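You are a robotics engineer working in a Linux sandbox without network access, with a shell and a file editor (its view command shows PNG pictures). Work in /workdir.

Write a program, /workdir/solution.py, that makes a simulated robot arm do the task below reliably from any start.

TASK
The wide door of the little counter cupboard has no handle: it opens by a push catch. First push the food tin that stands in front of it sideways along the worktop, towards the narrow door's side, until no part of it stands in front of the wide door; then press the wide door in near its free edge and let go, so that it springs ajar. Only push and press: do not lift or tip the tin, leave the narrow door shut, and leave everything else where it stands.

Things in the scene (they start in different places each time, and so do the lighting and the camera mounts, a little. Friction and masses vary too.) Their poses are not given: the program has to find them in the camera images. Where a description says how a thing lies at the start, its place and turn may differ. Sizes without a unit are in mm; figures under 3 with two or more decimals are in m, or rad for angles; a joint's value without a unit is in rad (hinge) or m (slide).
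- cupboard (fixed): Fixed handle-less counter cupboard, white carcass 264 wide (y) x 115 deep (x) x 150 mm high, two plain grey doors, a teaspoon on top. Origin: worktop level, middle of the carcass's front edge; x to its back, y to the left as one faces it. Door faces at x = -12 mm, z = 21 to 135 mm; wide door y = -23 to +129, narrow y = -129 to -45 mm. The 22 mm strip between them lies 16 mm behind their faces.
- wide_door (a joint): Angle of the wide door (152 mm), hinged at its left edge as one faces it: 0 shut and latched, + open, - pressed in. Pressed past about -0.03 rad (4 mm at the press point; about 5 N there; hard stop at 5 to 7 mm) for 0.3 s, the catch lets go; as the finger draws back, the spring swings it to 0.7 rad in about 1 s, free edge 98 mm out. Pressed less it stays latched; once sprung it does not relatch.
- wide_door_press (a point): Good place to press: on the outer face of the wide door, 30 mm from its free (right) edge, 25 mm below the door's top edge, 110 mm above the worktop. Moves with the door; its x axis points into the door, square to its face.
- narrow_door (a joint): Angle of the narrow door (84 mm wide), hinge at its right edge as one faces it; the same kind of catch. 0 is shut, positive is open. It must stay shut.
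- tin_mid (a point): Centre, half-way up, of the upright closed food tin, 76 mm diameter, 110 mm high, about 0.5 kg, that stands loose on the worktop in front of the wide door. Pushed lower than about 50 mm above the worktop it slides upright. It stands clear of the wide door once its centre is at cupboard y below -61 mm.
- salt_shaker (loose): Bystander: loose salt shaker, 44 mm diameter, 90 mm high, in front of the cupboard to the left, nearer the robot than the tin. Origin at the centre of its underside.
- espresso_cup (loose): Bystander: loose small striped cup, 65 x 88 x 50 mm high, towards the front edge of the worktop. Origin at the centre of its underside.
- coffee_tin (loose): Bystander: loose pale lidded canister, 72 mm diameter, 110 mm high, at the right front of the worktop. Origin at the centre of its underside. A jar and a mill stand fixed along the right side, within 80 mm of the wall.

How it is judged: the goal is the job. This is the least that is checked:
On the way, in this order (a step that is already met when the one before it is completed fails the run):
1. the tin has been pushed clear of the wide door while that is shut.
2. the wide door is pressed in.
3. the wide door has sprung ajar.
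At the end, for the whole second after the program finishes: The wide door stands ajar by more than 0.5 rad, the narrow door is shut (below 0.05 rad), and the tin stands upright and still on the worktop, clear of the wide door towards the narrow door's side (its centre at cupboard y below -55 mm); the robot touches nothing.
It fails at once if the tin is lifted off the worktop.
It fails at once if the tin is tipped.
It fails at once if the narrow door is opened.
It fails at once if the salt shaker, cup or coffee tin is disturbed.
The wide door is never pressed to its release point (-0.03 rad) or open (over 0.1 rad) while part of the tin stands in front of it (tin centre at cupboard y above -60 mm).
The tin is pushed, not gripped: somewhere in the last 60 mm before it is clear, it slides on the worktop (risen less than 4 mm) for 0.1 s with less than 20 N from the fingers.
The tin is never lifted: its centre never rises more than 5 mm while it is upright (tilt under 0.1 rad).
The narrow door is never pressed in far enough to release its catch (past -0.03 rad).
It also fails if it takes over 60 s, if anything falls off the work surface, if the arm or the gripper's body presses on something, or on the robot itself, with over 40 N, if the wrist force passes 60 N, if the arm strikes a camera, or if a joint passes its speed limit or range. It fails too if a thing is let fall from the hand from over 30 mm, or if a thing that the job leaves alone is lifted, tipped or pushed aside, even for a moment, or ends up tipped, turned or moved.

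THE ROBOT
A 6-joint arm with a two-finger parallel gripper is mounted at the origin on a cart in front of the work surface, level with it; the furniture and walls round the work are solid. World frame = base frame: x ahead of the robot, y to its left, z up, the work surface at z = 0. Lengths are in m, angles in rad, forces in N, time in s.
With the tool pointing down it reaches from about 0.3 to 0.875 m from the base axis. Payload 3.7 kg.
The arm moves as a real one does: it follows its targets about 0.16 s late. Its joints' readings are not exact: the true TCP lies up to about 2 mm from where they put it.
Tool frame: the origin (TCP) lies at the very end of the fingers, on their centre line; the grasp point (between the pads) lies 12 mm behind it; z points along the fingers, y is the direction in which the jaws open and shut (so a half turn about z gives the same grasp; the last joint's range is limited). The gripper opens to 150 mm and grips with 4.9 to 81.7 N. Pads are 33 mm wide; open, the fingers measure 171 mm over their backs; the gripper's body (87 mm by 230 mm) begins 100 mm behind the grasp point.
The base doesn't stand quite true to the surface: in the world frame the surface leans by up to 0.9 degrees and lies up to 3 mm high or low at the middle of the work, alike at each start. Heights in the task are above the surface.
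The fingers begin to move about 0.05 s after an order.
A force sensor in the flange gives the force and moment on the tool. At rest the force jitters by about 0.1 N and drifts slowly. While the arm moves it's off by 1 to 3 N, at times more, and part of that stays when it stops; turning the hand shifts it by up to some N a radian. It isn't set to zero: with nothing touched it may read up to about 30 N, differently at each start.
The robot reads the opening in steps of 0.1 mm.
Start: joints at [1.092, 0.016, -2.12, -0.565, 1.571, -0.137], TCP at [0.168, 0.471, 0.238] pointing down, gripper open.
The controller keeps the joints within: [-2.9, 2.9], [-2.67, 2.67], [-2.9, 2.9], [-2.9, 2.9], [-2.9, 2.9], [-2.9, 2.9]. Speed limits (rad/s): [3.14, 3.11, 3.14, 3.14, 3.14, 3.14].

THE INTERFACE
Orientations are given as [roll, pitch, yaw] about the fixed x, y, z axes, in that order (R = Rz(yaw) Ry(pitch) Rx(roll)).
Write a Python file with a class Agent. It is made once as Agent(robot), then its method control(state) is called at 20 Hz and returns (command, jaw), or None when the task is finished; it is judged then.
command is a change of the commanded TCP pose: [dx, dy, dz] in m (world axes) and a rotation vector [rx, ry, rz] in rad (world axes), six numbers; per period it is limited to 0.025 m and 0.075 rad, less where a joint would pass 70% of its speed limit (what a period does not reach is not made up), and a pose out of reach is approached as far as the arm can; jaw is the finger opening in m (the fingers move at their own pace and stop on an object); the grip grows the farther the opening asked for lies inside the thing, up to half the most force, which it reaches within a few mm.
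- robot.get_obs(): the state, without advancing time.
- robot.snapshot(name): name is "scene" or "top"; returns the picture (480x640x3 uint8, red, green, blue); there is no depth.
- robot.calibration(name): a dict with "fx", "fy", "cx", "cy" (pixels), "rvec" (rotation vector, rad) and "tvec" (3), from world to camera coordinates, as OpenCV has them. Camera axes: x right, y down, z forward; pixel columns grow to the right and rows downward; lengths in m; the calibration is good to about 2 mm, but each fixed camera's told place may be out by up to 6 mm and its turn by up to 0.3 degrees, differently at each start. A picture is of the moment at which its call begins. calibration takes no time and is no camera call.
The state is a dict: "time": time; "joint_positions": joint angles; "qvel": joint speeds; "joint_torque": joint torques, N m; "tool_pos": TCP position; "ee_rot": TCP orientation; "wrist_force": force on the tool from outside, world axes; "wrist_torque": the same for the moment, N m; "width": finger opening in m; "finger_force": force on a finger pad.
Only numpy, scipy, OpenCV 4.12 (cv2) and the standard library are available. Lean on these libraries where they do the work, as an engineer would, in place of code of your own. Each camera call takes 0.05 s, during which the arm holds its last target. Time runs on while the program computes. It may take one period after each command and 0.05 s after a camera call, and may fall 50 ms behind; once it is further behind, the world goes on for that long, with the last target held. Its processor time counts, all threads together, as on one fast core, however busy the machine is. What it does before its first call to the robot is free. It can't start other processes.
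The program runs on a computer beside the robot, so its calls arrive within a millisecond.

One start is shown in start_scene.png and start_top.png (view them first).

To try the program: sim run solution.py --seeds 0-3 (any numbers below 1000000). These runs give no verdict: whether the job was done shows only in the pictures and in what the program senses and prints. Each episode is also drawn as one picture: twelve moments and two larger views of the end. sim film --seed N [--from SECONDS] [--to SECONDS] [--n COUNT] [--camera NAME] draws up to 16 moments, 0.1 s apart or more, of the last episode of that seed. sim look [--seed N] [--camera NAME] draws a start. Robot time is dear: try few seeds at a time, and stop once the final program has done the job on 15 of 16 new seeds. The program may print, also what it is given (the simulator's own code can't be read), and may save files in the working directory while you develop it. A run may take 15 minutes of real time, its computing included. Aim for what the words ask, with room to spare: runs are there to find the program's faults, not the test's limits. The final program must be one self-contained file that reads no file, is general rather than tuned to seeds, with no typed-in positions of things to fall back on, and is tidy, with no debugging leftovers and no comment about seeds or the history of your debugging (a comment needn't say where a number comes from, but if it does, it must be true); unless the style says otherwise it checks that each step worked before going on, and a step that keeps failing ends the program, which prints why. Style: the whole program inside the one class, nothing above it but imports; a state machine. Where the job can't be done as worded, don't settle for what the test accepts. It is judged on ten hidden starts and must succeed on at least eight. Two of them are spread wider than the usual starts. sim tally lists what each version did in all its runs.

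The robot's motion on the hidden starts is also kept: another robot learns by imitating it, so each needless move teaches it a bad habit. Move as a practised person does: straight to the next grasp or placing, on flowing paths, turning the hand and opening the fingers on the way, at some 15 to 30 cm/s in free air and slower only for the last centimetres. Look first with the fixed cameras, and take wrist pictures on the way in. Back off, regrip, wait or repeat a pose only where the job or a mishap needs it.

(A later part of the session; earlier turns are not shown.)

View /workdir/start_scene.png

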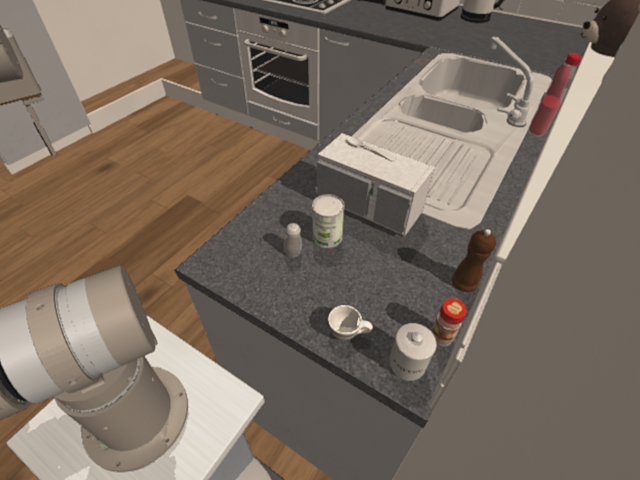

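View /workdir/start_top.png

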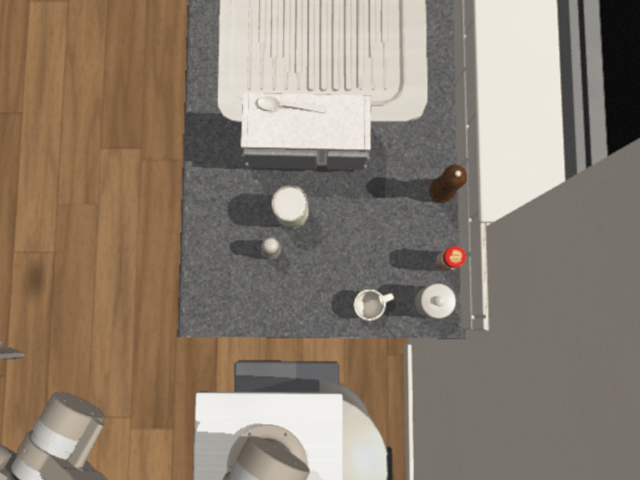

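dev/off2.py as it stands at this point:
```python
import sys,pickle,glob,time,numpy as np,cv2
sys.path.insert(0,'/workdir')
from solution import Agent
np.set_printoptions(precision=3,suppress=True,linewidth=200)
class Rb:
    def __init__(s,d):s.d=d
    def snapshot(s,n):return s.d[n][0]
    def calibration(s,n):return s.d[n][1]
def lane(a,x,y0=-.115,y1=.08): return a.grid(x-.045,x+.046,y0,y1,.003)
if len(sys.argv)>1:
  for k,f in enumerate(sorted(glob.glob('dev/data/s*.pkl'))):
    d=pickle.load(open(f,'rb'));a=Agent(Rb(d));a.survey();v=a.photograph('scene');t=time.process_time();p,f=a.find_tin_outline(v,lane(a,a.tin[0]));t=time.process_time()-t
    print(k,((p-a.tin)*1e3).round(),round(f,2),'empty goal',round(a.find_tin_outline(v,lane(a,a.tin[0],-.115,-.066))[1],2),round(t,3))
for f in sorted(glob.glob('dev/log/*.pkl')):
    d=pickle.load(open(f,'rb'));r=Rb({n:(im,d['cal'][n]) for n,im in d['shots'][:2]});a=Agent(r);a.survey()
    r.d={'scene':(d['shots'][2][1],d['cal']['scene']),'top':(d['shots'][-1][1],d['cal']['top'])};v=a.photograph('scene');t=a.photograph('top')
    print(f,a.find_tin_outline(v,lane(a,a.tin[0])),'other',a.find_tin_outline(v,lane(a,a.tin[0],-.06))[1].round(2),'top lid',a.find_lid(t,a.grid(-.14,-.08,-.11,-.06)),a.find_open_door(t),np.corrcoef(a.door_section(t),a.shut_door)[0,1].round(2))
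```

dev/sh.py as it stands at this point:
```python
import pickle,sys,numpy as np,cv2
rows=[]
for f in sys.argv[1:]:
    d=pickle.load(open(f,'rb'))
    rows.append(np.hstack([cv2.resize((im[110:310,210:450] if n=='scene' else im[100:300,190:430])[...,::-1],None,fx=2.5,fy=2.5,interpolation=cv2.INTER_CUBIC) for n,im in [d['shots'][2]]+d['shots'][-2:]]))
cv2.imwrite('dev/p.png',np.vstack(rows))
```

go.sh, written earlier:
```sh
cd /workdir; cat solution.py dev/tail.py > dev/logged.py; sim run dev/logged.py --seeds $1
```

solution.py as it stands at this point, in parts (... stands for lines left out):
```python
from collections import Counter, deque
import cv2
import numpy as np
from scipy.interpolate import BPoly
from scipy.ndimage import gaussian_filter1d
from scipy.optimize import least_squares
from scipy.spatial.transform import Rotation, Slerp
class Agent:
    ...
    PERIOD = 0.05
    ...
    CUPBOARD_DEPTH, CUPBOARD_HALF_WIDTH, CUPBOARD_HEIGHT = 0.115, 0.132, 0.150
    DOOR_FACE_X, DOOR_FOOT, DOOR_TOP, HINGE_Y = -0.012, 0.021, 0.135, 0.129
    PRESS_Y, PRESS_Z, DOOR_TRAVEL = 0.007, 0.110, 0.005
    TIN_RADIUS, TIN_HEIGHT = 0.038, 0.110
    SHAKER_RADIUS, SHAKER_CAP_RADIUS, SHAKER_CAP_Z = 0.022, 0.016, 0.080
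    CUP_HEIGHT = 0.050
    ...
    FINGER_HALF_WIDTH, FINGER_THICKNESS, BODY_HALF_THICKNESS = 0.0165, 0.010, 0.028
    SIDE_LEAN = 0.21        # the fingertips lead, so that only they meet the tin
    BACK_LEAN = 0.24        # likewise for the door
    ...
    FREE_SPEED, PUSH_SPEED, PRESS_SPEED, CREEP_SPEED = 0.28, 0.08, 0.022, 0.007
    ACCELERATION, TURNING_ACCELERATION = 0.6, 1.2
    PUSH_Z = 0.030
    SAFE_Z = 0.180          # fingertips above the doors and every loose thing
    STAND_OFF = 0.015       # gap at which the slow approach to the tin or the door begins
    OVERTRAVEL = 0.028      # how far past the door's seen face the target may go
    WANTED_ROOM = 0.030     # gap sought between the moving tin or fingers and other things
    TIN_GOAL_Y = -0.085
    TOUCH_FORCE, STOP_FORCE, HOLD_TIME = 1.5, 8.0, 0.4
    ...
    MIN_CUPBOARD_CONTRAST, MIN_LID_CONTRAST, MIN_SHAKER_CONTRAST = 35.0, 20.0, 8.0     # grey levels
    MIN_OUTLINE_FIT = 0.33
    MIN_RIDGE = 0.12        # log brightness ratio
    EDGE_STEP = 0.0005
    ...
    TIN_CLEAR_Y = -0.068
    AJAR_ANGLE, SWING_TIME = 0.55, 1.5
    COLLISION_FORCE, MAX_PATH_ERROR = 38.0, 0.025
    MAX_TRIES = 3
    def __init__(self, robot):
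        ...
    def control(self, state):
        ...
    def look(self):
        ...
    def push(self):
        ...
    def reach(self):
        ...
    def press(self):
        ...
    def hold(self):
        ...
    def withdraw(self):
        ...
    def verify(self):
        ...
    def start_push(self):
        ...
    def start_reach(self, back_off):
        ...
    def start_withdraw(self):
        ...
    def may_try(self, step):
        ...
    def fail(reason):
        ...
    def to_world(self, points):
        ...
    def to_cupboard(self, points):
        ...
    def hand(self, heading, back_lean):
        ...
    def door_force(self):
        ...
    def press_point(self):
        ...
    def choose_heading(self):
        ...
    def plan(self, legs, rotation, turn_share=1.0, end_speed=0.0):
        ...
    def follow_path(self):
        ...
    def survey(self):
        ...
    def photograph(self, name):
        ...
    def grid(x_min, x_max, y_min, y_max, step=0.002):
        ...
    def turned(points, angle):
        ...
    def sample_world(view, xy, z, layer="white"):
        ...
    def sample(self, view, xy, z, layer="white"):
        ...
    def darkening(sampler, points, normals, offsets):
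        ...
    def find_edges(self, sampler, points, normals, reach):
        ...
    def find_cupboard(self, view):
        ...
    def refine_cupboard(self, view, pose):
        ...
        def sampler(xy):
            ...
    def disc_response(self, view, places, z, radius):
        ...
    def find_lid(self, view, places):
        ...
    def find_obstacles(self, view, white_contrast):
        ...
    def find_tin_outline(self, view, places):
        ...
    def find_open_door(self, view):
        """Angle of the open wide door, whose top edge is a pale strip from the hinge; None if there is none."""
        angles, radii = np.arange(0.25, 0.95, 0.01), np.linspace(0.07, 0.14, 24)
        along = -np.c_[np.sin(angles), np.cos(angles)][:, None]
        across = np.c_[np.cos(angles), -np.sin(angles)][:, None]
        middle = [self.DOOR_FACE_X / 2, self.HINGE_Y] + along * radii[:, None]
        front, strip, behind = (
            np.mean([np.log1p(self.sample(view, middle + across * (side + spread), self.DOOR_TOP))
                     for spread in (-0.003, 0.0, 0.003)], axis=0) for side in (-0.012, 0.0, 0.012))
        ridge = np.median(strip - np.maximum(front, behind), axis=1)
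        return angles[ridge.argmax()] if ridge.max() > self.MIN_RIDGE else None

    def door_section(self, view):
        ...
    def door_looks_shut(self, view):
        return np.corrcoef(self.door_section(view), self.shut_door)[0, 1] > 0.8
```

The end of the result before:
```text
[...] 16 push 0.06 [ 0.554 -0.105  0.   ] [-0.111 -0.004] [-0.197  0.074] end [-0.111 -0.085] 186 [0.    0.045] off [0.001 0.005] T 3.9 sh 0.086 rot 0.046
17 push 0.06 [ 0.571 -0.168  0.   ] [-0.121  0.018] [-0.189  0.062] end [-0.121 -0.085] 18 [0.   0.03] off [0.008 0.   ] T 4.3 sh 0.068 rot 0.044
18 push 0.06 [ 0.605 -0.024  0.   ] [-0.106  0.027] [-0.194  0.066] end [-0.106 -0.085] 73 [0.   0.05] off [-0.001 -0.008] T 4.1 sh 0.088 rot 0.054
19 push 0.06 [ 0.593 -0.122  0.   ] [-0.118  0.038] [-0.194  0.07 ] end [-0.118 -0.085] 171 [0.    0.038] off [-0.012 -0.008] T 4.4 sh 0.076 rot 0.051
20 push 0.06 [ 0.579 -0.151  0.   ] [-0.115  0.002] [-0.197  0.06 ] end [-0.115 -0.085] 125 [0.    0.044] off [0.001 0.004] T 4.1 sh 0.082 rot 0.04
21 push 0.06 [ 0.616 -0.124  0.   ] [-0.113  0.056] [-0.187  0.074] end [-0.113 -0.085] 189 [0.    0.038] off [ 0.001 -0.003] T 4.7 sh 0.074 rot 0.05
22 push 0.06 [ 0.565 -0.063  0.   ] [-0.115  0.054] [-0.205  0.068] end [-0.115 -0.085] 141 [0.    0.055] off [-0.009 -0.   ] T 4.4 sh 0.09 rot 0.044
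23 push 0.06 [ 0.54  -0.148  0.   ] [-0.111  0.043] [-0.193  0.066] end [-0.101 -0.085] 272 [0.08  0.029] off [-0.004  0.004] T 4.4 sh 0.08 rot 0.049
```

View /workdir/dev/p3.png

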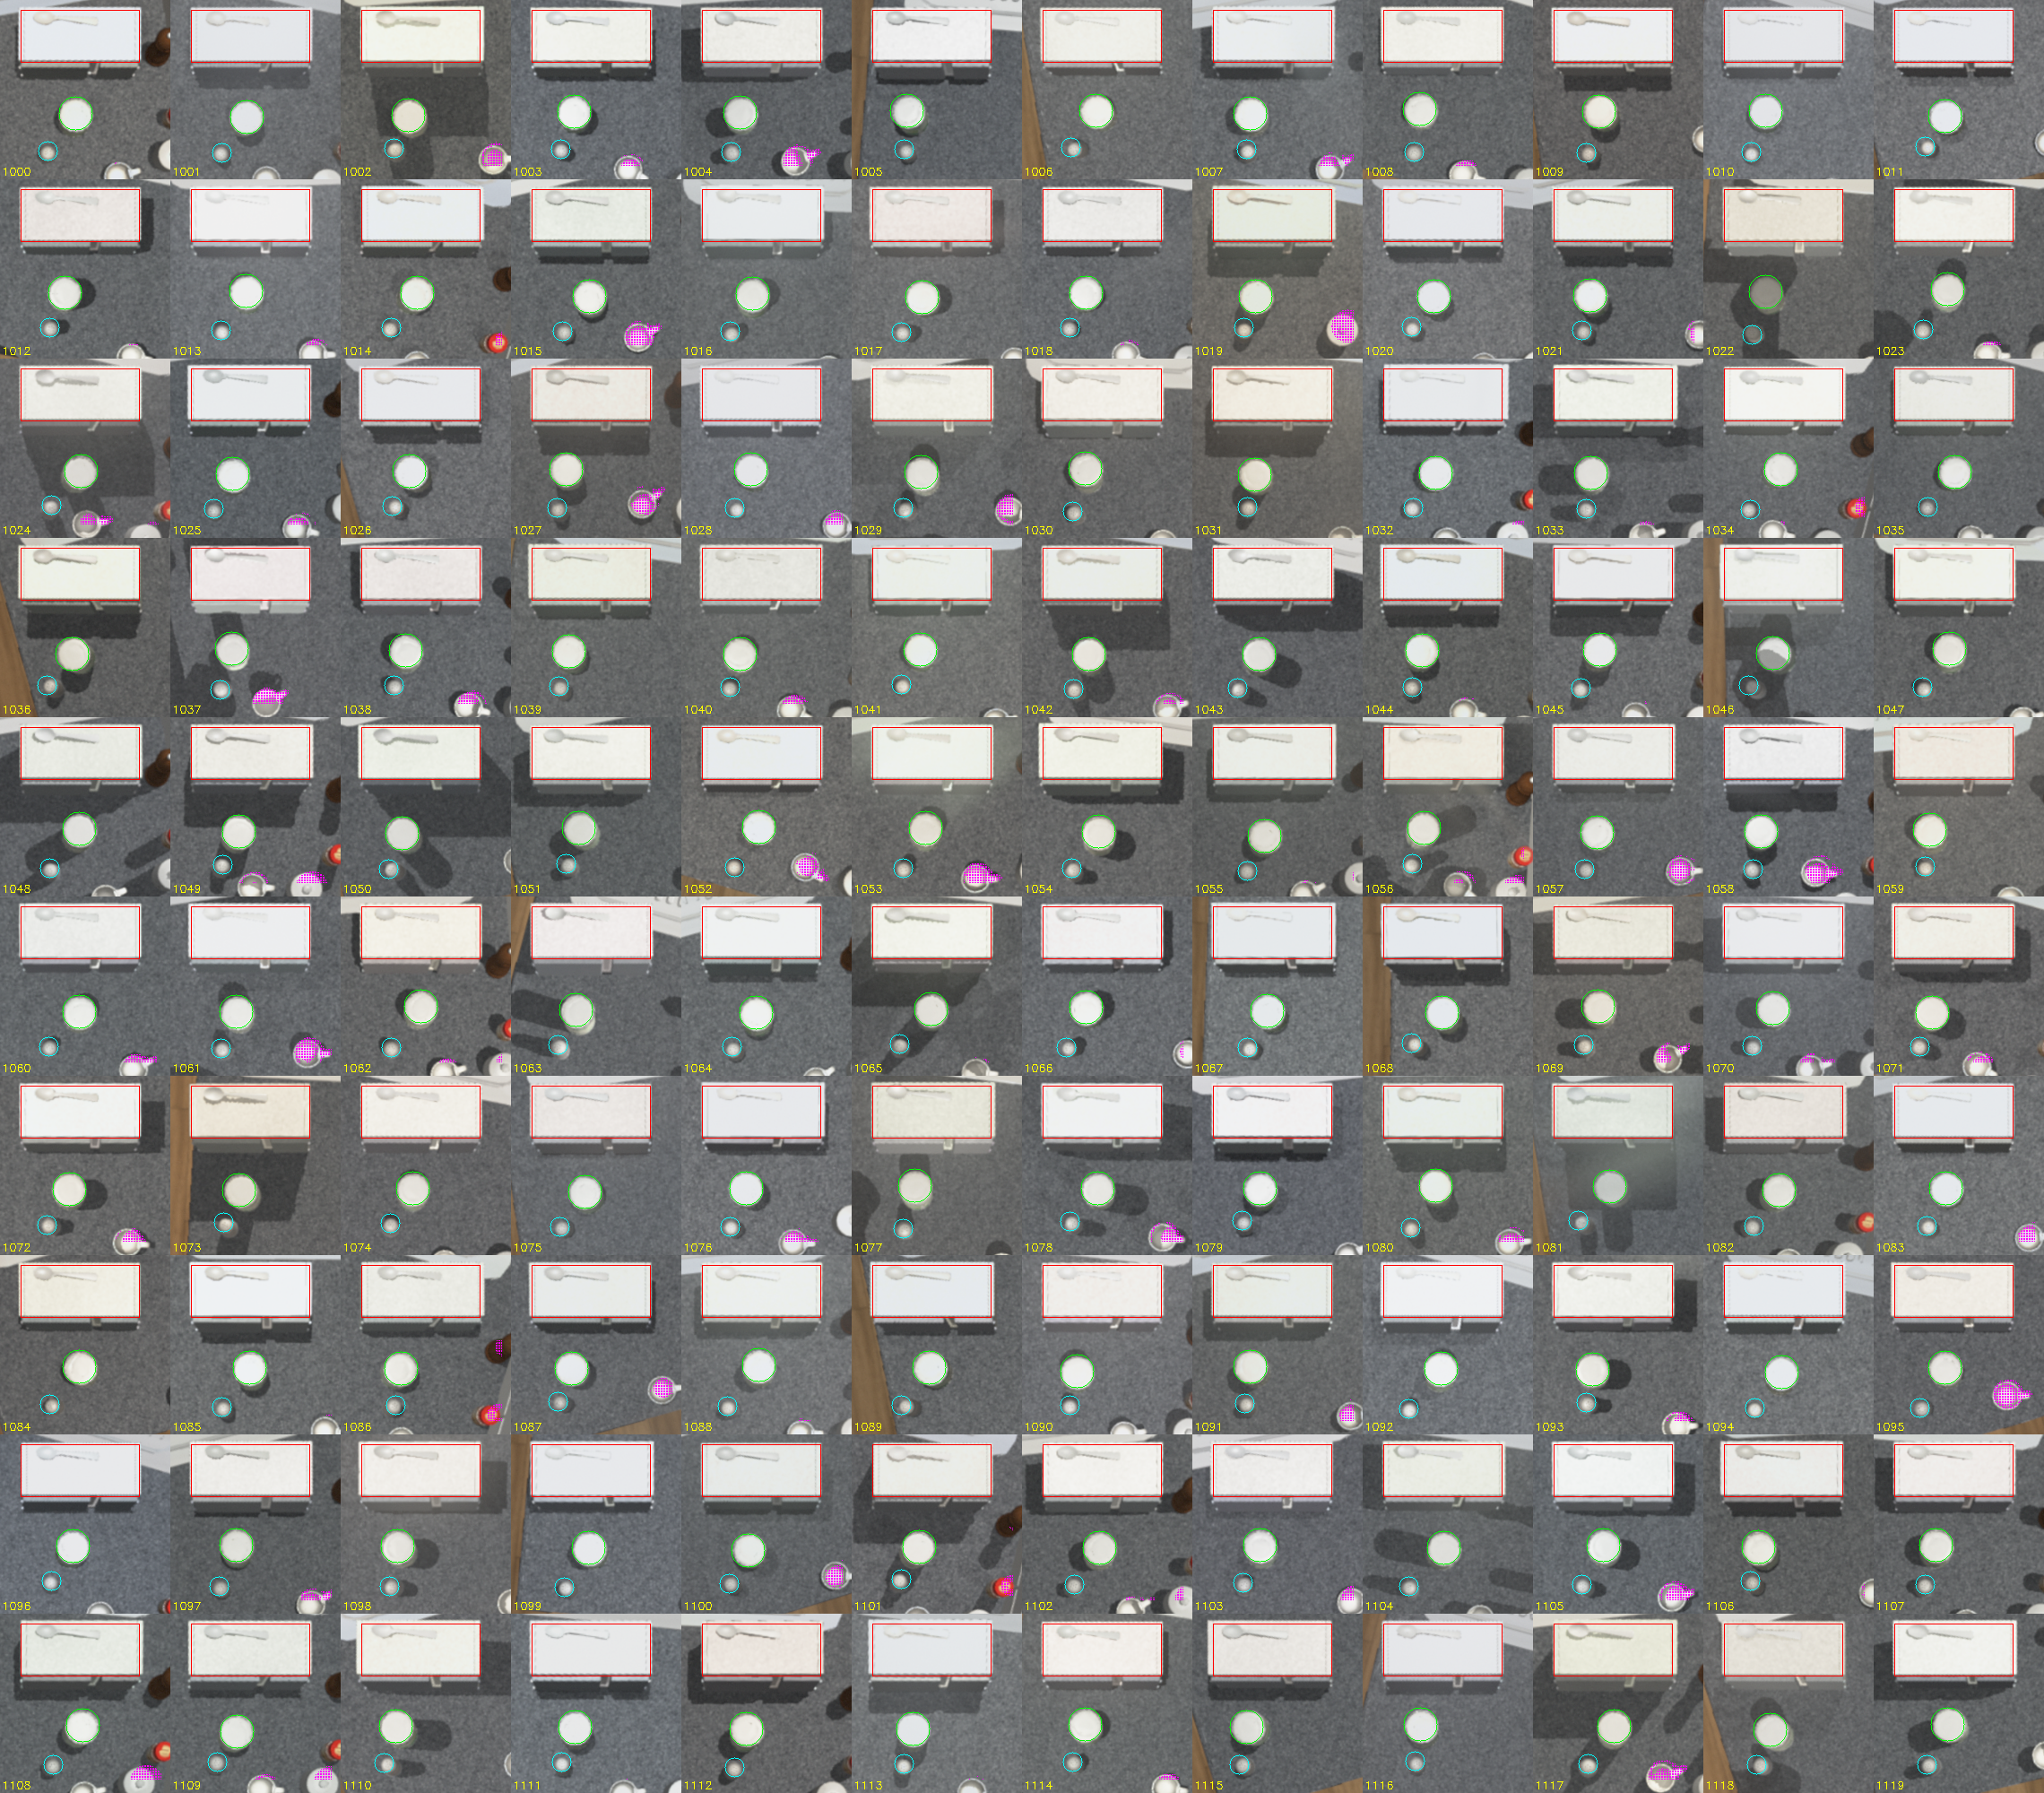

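```bash
cd /workdir; rm dev/log/*; for s in 1022 1037 1046 1095; do sh dev/go.sh $s; done; python3 dev/off2.py; python3 dev/sh.py $(ls -tr dev/log/*.pkl)
```

View /workdir/dev/p.png

```text
seed 1022: ran (9.45 s, 0.05 s of it while the program computed)
  peaks (forces smoothed over 0.04 s; joint_speed as a share of its limit): {'wrist_N': 15.4, 'joint_speed': 0.31}
  printed:
    0.00 push tcp [-392.4  505.3  237.8] tin [-112.7  -85. ] 
    4.35 reach tcp [-113.1  -29.    30.3] tin [-112.7  -85. ] 
    5.25 press tcp [-53.5   6.  104.6] tin [-112.7  -88. ] 
    6.45 hold tcp [-26.5   6.7 106.6] tin [-112.7  -88. ] 
    6.90 withdraw tcp [-25.8   6.8 106.6] tin [-112.7  -88. ] 
    7.95 verify tcp [-146.1    7.   184.1] tin [-112.7  -88. ] 
    Done: the tin is at cupboard y -88 mm, the door at 0.70 rad.
    8.00 done tcp [-149.5    7.   185.7] tin [-112.7  -88. ] 
    /workdir/dev/log/0.51588.pkl
seed 1022 drawn, picture: /workdir/pics/film_35_1022.png
1 run
seed 1037: ran (10.01 s, 0.06 s of it while the program computed)
  peaks (forces smoothed over 0.04 s; joint_speed as a share of its limit): {'wrist_N': 14.14, 'joint_speed': 0.36}
  printed:
    0.00 push tcp [-394.2  547.6  237.9] tin [-109.7  -85. ] 
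    4.51 reach tcp [-109.8  -29.1   30.4] tin [-109.7  -85. ] 
    5.41 press tcp [-53.7   6.  104. ] tin [-109.7  -85. ] 
    7.06 hold tcp [-16.7   6.7 106.5] tin [-109.7  -85. ] 
    7.46 withdraw tcp [-16.    6.7 106.6] tin [-109.7  -85. ] 
    8.51 verify tcp [-136.1    6.9  184.3] tin [-109.7  -85. ] 
    Done: the tin is at cupboard y -85 mm, the door at 0.74 rad.
    8.56 done tcp [-139.6    6.9  186. ] tin [-109.7  -85. ] 
    /workdir/dev/log/0.50727.pkl
seed 1037 drawn, picture: /workdir/pics/film_36_1037.png
1 run
seed 1046: ran (9.4 s, 0.05 s of it while the program computed)
  peaks (forces smoothed over 0.04 s; joint_speed as a share of its limit): {'wrist_N': 15.46, 'joint_speed': 0.32}
  printed:
    0.00 push tcp [-404.2  416.8  237.9] tin [-116.  -85.] 
    4.00 reach tcp [-115.9  -29.3   30.5] tin [-116.  -85.] 
    4.90 press tcp [-53.9   6.8 104.4] tin [-119.  -82.] 
    6.40 hold tcp [-20.    6.7 106.5] tin [-119.  -82.] 
    6.85 withdraw tcp [-19.3   6.7 106.5] tin [-119.  -82.] 
    7.90 verify tcp [-139.4    6.5  184.2] tin [-119.  -82.] 
    Done: the tin is at cupboard y -82 mm, the door at 0.69 rad.
    7.95 done tcp [-142.8    6.5  185.9] tin [-119.  -82.] 
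    /workdir/dev/log/0.49931.pkl
seed 1046 drawn, picture: /workdir/pics/film_37_1046.png
1 run
seed 1095: ran (9.56 s, 0.06 s of it while the program computed)
  peaks (forces smoothed over 0.04 s; joint_speed as a share of its limit): {'wrist_N': 14.38, 'joint_speed': 0.37}
  printed:
    0.00 push tcp [-513.8  453.3  237.9] tin [-90.6 -85. ] 
    4.26 reach tcp [-101.8  -30.2   30.5] tin [-90.6 -85. ] 
    5.16 press tcp [-54.1   6.3 103.2] tin [-87.6 -85. ] 
    6.61 hold tcp [-21.3   6.7 106.5] tin [-87.6 -85. ] 
    7.01 withdraw tcp [-20.5   6.8 106.6] tin [-87.6 -85. ] 
    8.06 verify tcp [-140.6    6.5  184.4] tin [-87.6 -85. ] 
    Done: the tin is at cupboard y -85 mm, the door at 0.68 rad.
    8.11 done tcp [-144.     6.5  186.1] tin [-87.6 -85. ] 
    /workdir/dev/log/0.49031.pkl
seed 1095 drawn, picture: /workdir/pics/film_38_1095.png
1 run
dev/log/0.49031.pkl (array([-0.087, -0.085]), np.float32(0.6259176)) other 0.34 top lid (array([-0.089, -0.09 ]), np.float32(103.786644)) 0.6800000000000004 -0.17
dev/log/0.49931.pkl (array([-0.119, -0.082]), np.float32(0.8729395)) other 0.57 top lid (array([-0.114, -0.081]), np.float32(109.5319)) 0.6800000000000004 0.57
dev/log/0.50727.pkl (array([-0.11 , -0.085]), np.float32(0.85967606)) other 0.28 top lid (array([-0.11 , -0.089]), np.float32(97.064545)) 0.7400000000000004 0.79
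dev/log/0.51588.pkl (array([-0.113, -0.088]), np.float32(0.88362914)) other 0.37 top lid (array([-0.112, -0.085]), np.float32(83.029274)) 0.7000000000000004 0.51
```

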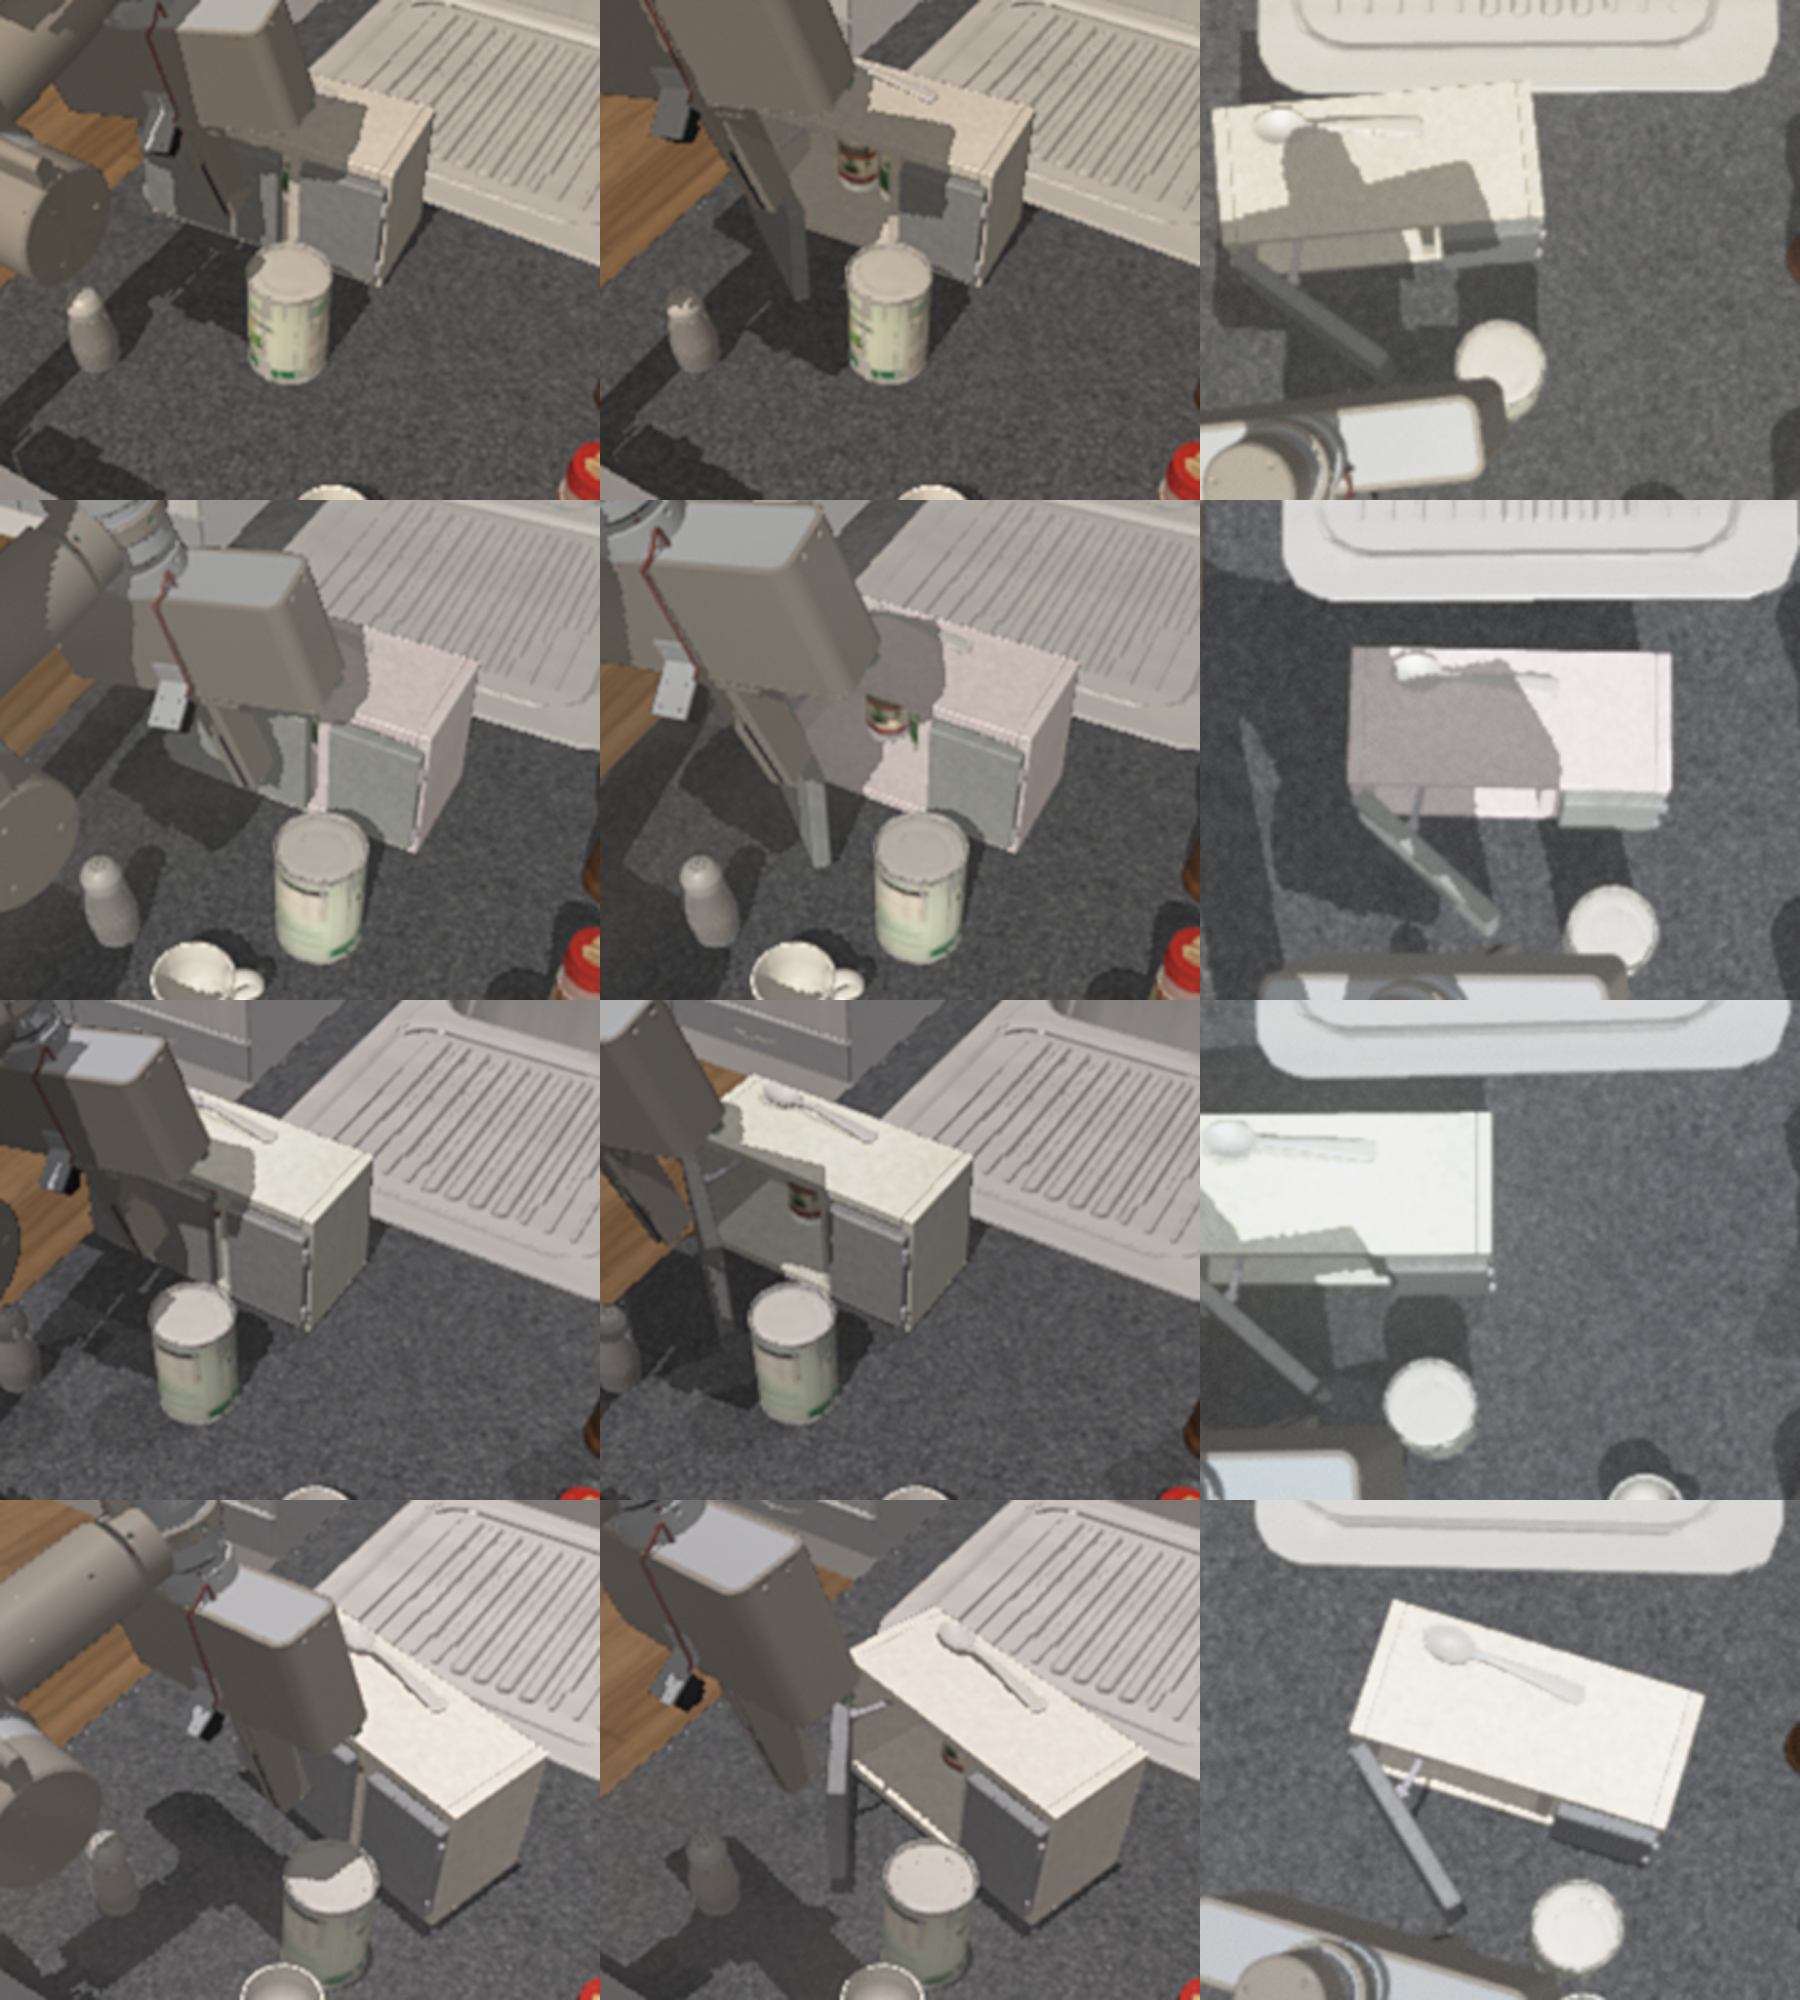

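```bash
cd /workdir; cat > dev/off4.py <<'E'
import sys,pickle,glob,numpy as np
sys.path.insert(0,'/workdir')
from solution import Agent
class Rb:
    def __init__(s,d):s.d=d
    def snapshot(s,n):return s.d[n][0]
    def calibration(s,n):return s.d[n][1]
def rid(self,view,sides):
    angles, radii = np.arange(0.25, 0.95, 0.01), np.linspace(0.07, 0.14, 24)
    along = -np.c_[np.sin(angles), np.cos(angles)][:, None]
    across = np.c_[np.cos(angles), -np.sin(angles)][:, None]
    middle = [self.DOOR_FACE_X / 2, self.HINGE_Y] + along * radii[:, None]
    f,s,b = (np.mean([np.log1p(self.sample(view, middle + across * (side + spread), self.DOOR_TOP)) for spread in (-0.003, 0.0, 0.003)], axis=0) for side in sides)
    r=np.median(s-np.maximum(f,b),axis=1);return '%.2f@%.2f'%(r.max(),angles[r.argmax()])
for f in sorted(glob.glob('dev/log/*.pkl')):
    d=pickle.load(open(f,'rb'));r=Rb({n:(im,d['cal'][n]) for n,im in d['shots'][:2]});a=Agent(r);a.survey();t0=a.photograph('top')
    r.d={'top':(d['shots'][-1][1],d['cal']['top'])};t=a.photograph('top')
    print([(rid(a,t,s),'shut',rid(a,t0,s)) for s in((-.012,0,.012),(-.022,0,.012),(-.028,0,.012))])
E
python3 dev/off4.py
```

```text
[('0.52@0.68', 'shut', '0.01@0.34'), ('0.49@0.68', 'shut', '0.01@0.63'), ('0.50@0.69', 'shut', '0.00@0.59')]
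[('0.45@0.68', 'shut', '-0.02@0.77'), ('0.49@0.67', 'shut', '-0.01@0.73'), ('0.49@0.67', 'shut', '-0.01@0.71')]
[('0.26@0.74', 'shut', '-0.01@0.88'), ('0.45@0.68', 'shut', '-0.01@0.90'), ('0.47@0.68', 'shut', '-0.01@0.89')]
[('0.24@0.70', 'shut', '0.01@0.84'), ('0.32@0.68', 'shut', '0.01@0.84'), ('0.31@0.68', 'shut', '0.01@0.84')]
```

```bash
cd /workdir; python3 - <<'E'
s=open('solution.py').read()
def R(a,b):
    global s
    assert a in s,a
    s=s.replace(a,b)
R("for side in (-0.012, 0.0, 0.012))","for side in (-0.024, 0.0, 0.012))")
R("        front, strip, behind = (\n","        # The band in front lies farther off, beyond the door's face, which may be as pale as its top.\n        front, strip, behind = (\n")
R("[0, 1] > 0.8","[0, 1] > 0.95")
open('solution.py','w').write(s)
E
sim run solution.py --seeds 5000-5007 | grep -v printed
```

```text
seed 5000: ran (9.41 s, 0.06 s of it while the program computed)
  peaks (forces smoothed over 0.04 s; joint_speed as a share of its limit): {'wrist_N': 14.02, 'joint_speed': 0.28}
    Done: the tin is at cupboard y -82 mm, the door at 0.67 rad.
seed 5001: ran (9.61 s, 0.06 s of it while the program computed)
  peaks (forces smoothed over 0.04 s; joint_speed as a share of its limit): {'wrist_N': 14.1, 'joint_speed': 0.33}
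    Done: the tin is at cupboard y -88 mm, the door at 0.67 rad.
seed 5002: ran (9.16 s, 0.06 s of it while the program computed)
  peaks (forces smoothed over 0.04 s; joint_speed as a share of its limit): {'wrist_N': 15.97, 'joint_speed': 0.33}
    Done: the tin is at cupboard y -79 mm, the door at 0.68 rad.
seed 5003: ran (9.6 s, 0.05 s of it while the program computed)
  peaks (forces smoothed over 0.04 s; joint_speed as a share of its limit): {'wrist_N': 14.03, 'joint_speed': 0.32}
    Done: the tin is at cupboard y -85 mm, the door at 0.69 rad.
seed 5004: ran (9.3 s, 0.05 s of it while the program computed)
  peaks (forces smoothed over 0.04 s; joint_speed as a share of its limit): {'wrist_N': 15.84, 'joint_speed': 0.39}
    Done: the tin is at cupboard y -82 mm, the door at 0.70 rad.
seed 5005: ran (9.55 s, 0.05 s of it while the program computed)
  peaks (forces smoothed over 0.04 s; joint_speed as a share of its limit): {'wrist_N': 13.16, 'joint_speed': 0.3}
    Done: the tin is at cupboard y -88 mm, the door at 0.66 rad.
seed 5006: ran (9.91 s, 0.06 s of it while the program computed)
  peaks (forces smoothed over 0.04 s; joint_speed as a share of its limit): {'wrist_N': 14.12, 'joint_speed': 0.34}
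    Done: the tin is at cupboard y -82 mm, the door at 0.68 rad.
seed 5007: ran (9.3 s, 0.05 s of it while the program computed)
  peaks (forces smoothed over 0.04 s; joint_speed as a share of its limit): {'wrist_N': 15.76, 'joint_speed': 0.33}
    Done: the tin is at cupboard y -85 mm, the door at 0.68 rad.
seed 5000 drawn, picture: /workdir/pics/film_46_5000.png
seed 5001 drawn, picture: /workdir/pics/film_46_5001.png
seed 5002 drawn, picture: /workdir/pics/film_46_5002.png
seed 5003 drawn, picture: /workdir/pics/film_46_5003.png
seed 5004 drawn, picture: /workdir/pics/film_46_5004.png
seed 5005 drawn, picture: /workdir/pics/film_46_5005.png
seed 5006 drawn, picture: /workdir/pics/film_46_5006.png
seed 5007 drawn, picture: /workdir/pics/film_46_5007.png
8 run
```

```bash
cd /workdir; sim run solution.py --seeds 5008-5015 | grep -v -e printed -e drawn; for s in $(seq 5000 5015); do f=$(sim film --seed $s --from 0 --to 9.1 --n 2 | awk '{print $2}'); cp $f dev/f_$s.png; done; python3 - <<'E'
import cv2,numpy as np,glob
rows=[]
for s in range(5000,5016):
    a=cv2.imread(f'dev/f_{s}.png');e=cv2.imread(glob.glob(f'pics/film_*_{s}.png')[0])
    h,w=a.shape[:2];st=cv2.resize(a[:,:w//2],(600,450)) if w>h*2 else a[:450,:600]
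    top,sc=e[675:,:600],e[675:,600:]
    g=lambda x:cv2.cvtColor(x,cv2.COLOR_BGR2GRAY)
    ov=np.dstack([g(sc),g(sc),g(st)])
    im=np.hstack([top[80:340,170:460],ov[110:380,190:470][:260]]);im=cv2.convertScaleAbs(im,alpha=1.25);cv2.putText(im,str(s),(3,18),0,.6,(0,255,255),2);rows.append(im)
print(a.shape);cv2.imwrite('dev/p.png',np.vstack([np.hstack(rows[i:i+3]+[rows[0]*0]*(3-len(rows[i:i+3]))) for i in range(0,16,3)]))
E
```

View /workdir/dev/p.png

```text
seed 5008: ran (9.6 s, 0.05 s of it while the program computed)
  peaks (forces smoothed over 0.04 s; joint_speed as a share of its limit): {'wrist_N': 15.26, 'joint_speed': 0.29}
    Done: the tin is at cupboard y -82 mm, the door at 0.68 rad.
seed 5009: ran (8.85 s, 0.05 s of it while the program computed)
  peaks (forces smoothed over 0.04 s; joint_speed as a share of its limit): {'wrist_N': 14.26, 'joint_speed': 0.29}
    Done: the tin is at cupboard y -85 mm, the door at 0.69 rad.
seed 5010: ran (9.7 s, 0.05 s of it while the program computed)
  peaks (forces smoothed over 0.04 s; joint_speed as a share of its limit): {'wrist_N': 14.26, 'joint_speed': 0.3}
    Done: the tin is at cupboard y -85 mm, the door at 0.68 rad.
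seed 5011: ran (9.55 s, 0.05 s of it while the program computed)
  peaks (forces smoothed over 0.04 s; joint_speed as a share of its limit): {'wrist_N': 14.47, 'joint_speed': 0.28}
    Done: the tin is at cupboard y -85 mm, the door at 0.69 rad.
seed 5012: ran (9.11 s, 0.06 s of it while the program computed)
  peaks (forces smoothed over 0.04 s; joint_speed as a share of its limit): {'wrist_N': 15.7, 'joint_speed': 0.32}
    Done: the tin is at cupboard y -79 mm, the door at 0.69 rad.
seed 5013: ran (8.96 s, 0.06 s of it while the program computed)
  peaks (forces smoothed over 0.04 s; joint_speed as a share of its limit): {'wrist_N': 15.0, 'joint_speed': 0.27}
    Done: the tin is at cupboard y -85 mm, the door at 0.68 rad.
seed 5014: ran (9.91 s, 0.06 s of it while the program computed)
  peaks (forces smoothed over 0.04 s; joint_speed as a share of its limit): {'wrist_N': 15.64, 'joint_speed': 0.27}
    Done: the tin is at cupboard y -82 mm, the door at 0.69 rad.
seed 5015: ran (9.65 s, 0.05 s of it while the program computed)
  peaks (forces smoothed over 0.04 s; joint_speed as a share of its limit): {'wrist_N': 14.99, 'joint_speed': 0.32}
    Done: the tin is at cupboard y -82 mm, the door at 0.68 rad.
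8 run
(450, 1200, 3)
```

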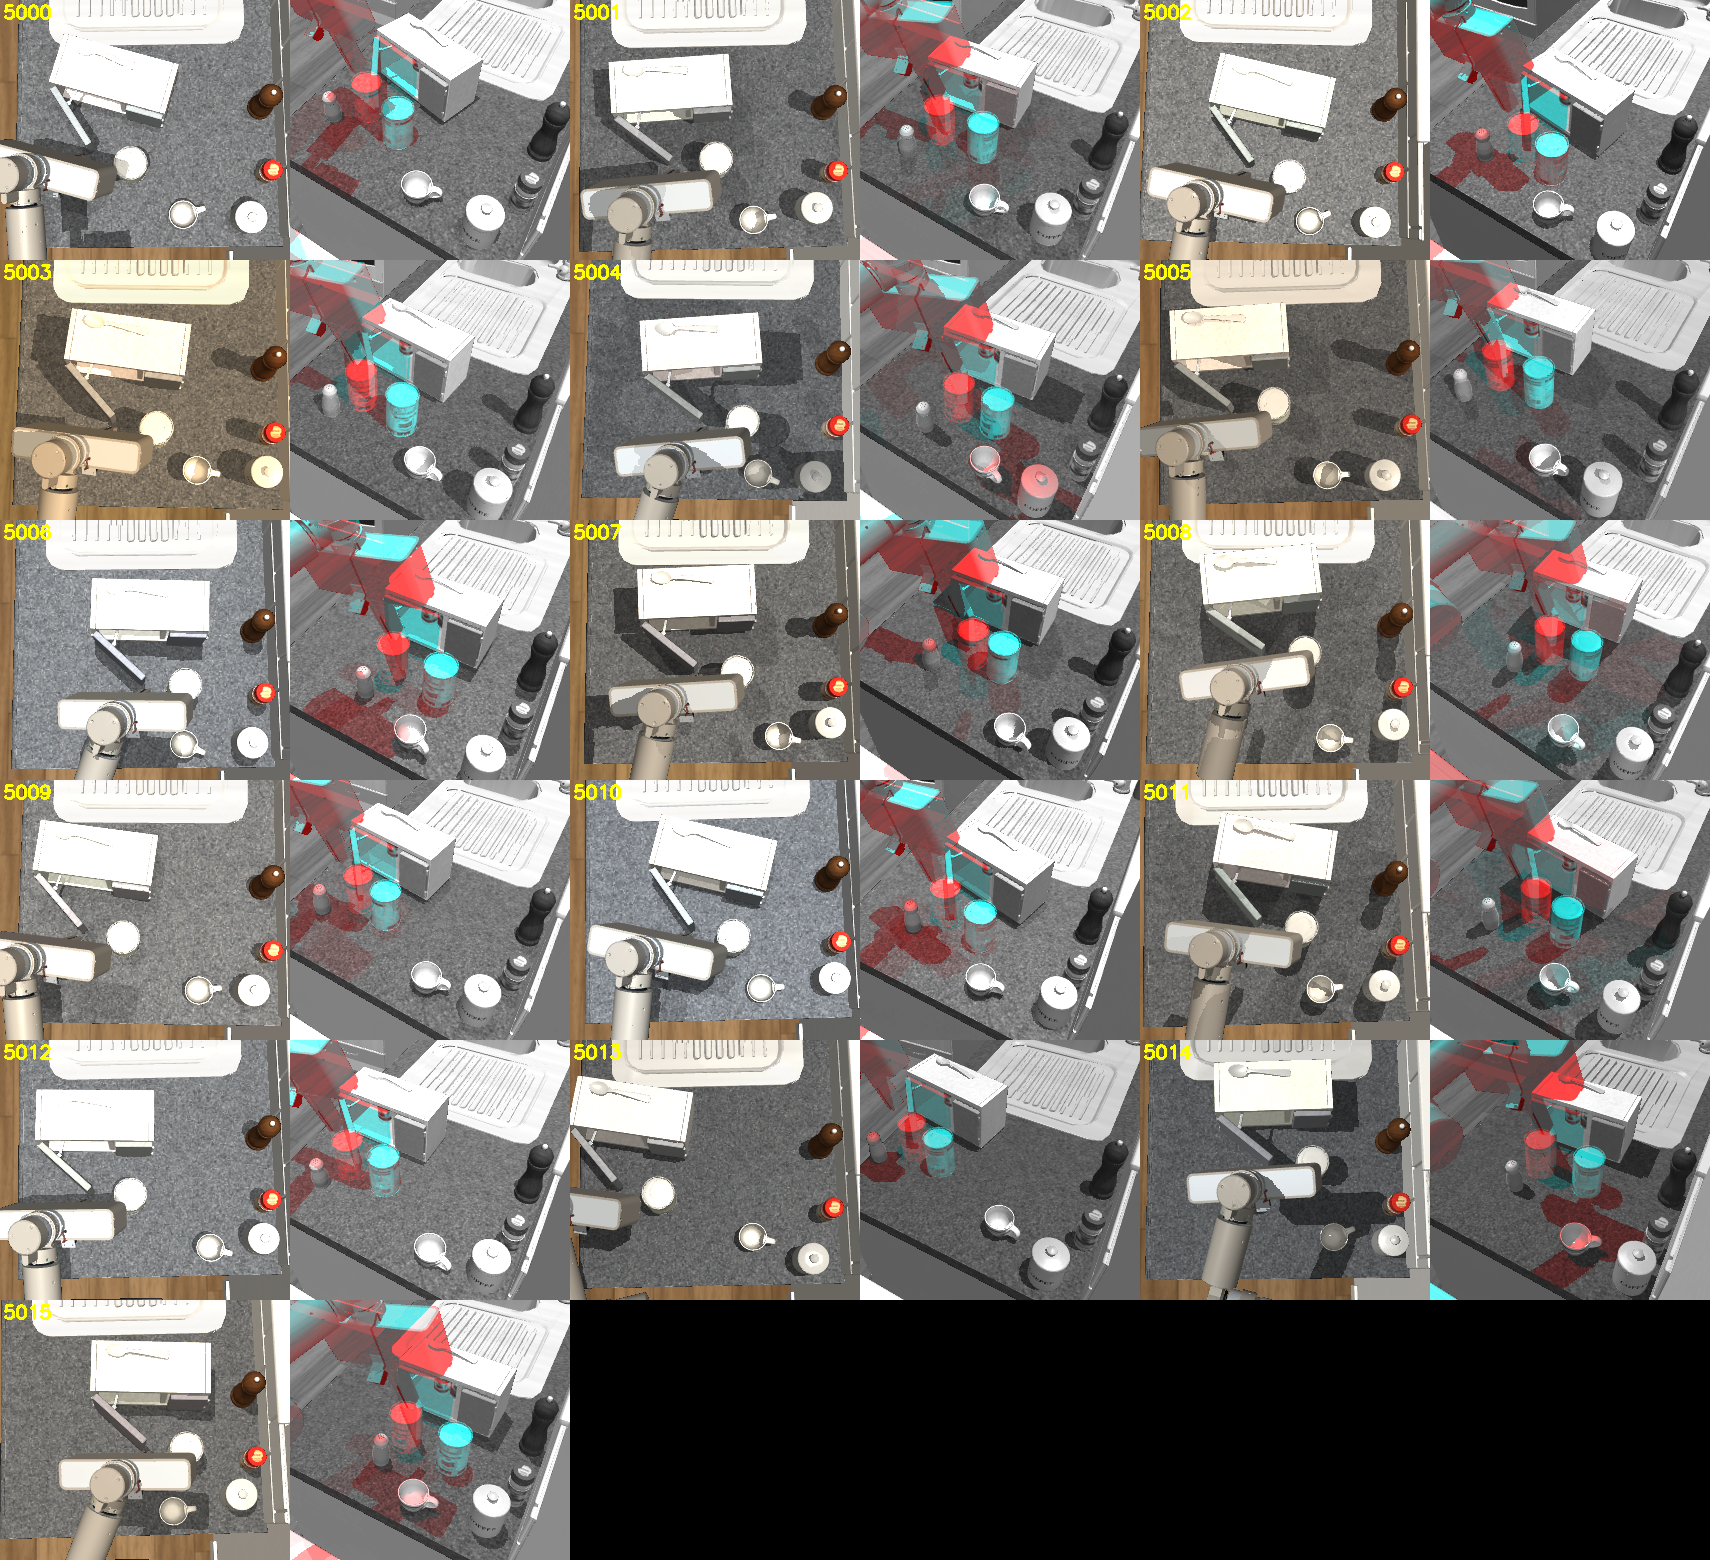

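```bash
cd /workdir; sim tally; awk 'length>120' solution.py; grep -n -i -E "seed|debug|open\(|pickle" solution.py; wc -l solution.py; rm -rf __pycache__
```

```text
version 1, dev/capture.py: 2 runs, on seeds 0-1; peak wrist force 0 N, highest fall 0 mm, largest shift of a thing to be left alone 0 mm
version 2, dev/capture.py: 24 runs, on seeds 0-23; peak wrist force 0 N, highest fall 0 mm, largest shift of a thing to be left alone 0 mm
version 3, dev/pose.py: 1 runs, on seeds 3; peak wrist force 2 N, highest fall 0 mm, largest shift of a thing to be left alone 0 mm
version 4, dev/logged.py: 1 runs, on seeds 3; peak wrist force 24 N, highest fall 0 mm, largest shift of a thing to be left alone 0 mm
version 5, dev/logged.py: 4 runs, on seeds 11,13,20,23; peak wrist force 26 N, highest fall 0 mm, largest shift of a thing to be left alone 0 mm
version 6, dev/logged.py: 1 runs, on seeds 23; peak wrist force 14 N, highest fall 0 mm, largest shift of a thing to be left alone 0 mm
version 7, dev/inject.py: 1 runs, on seeds 7; peak wrist force 14 N, highest fall 0 mm, largest shift of a thing to be left alone 0 mm
version 8, dev/logged.py: 4 runs, on seeds 1022,1037,1046,1095; peak wrist force 16 N, highest fall 0 mm, largest shift of a thing to be left alone 0 mm
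version 9, solution.py as it stands: 16 runs, on seeds 5000-5015; peak wrist force 16 N, highest fall 0 mm, largest shift of a thing to be left alone 0 mm
491 solution.py
```

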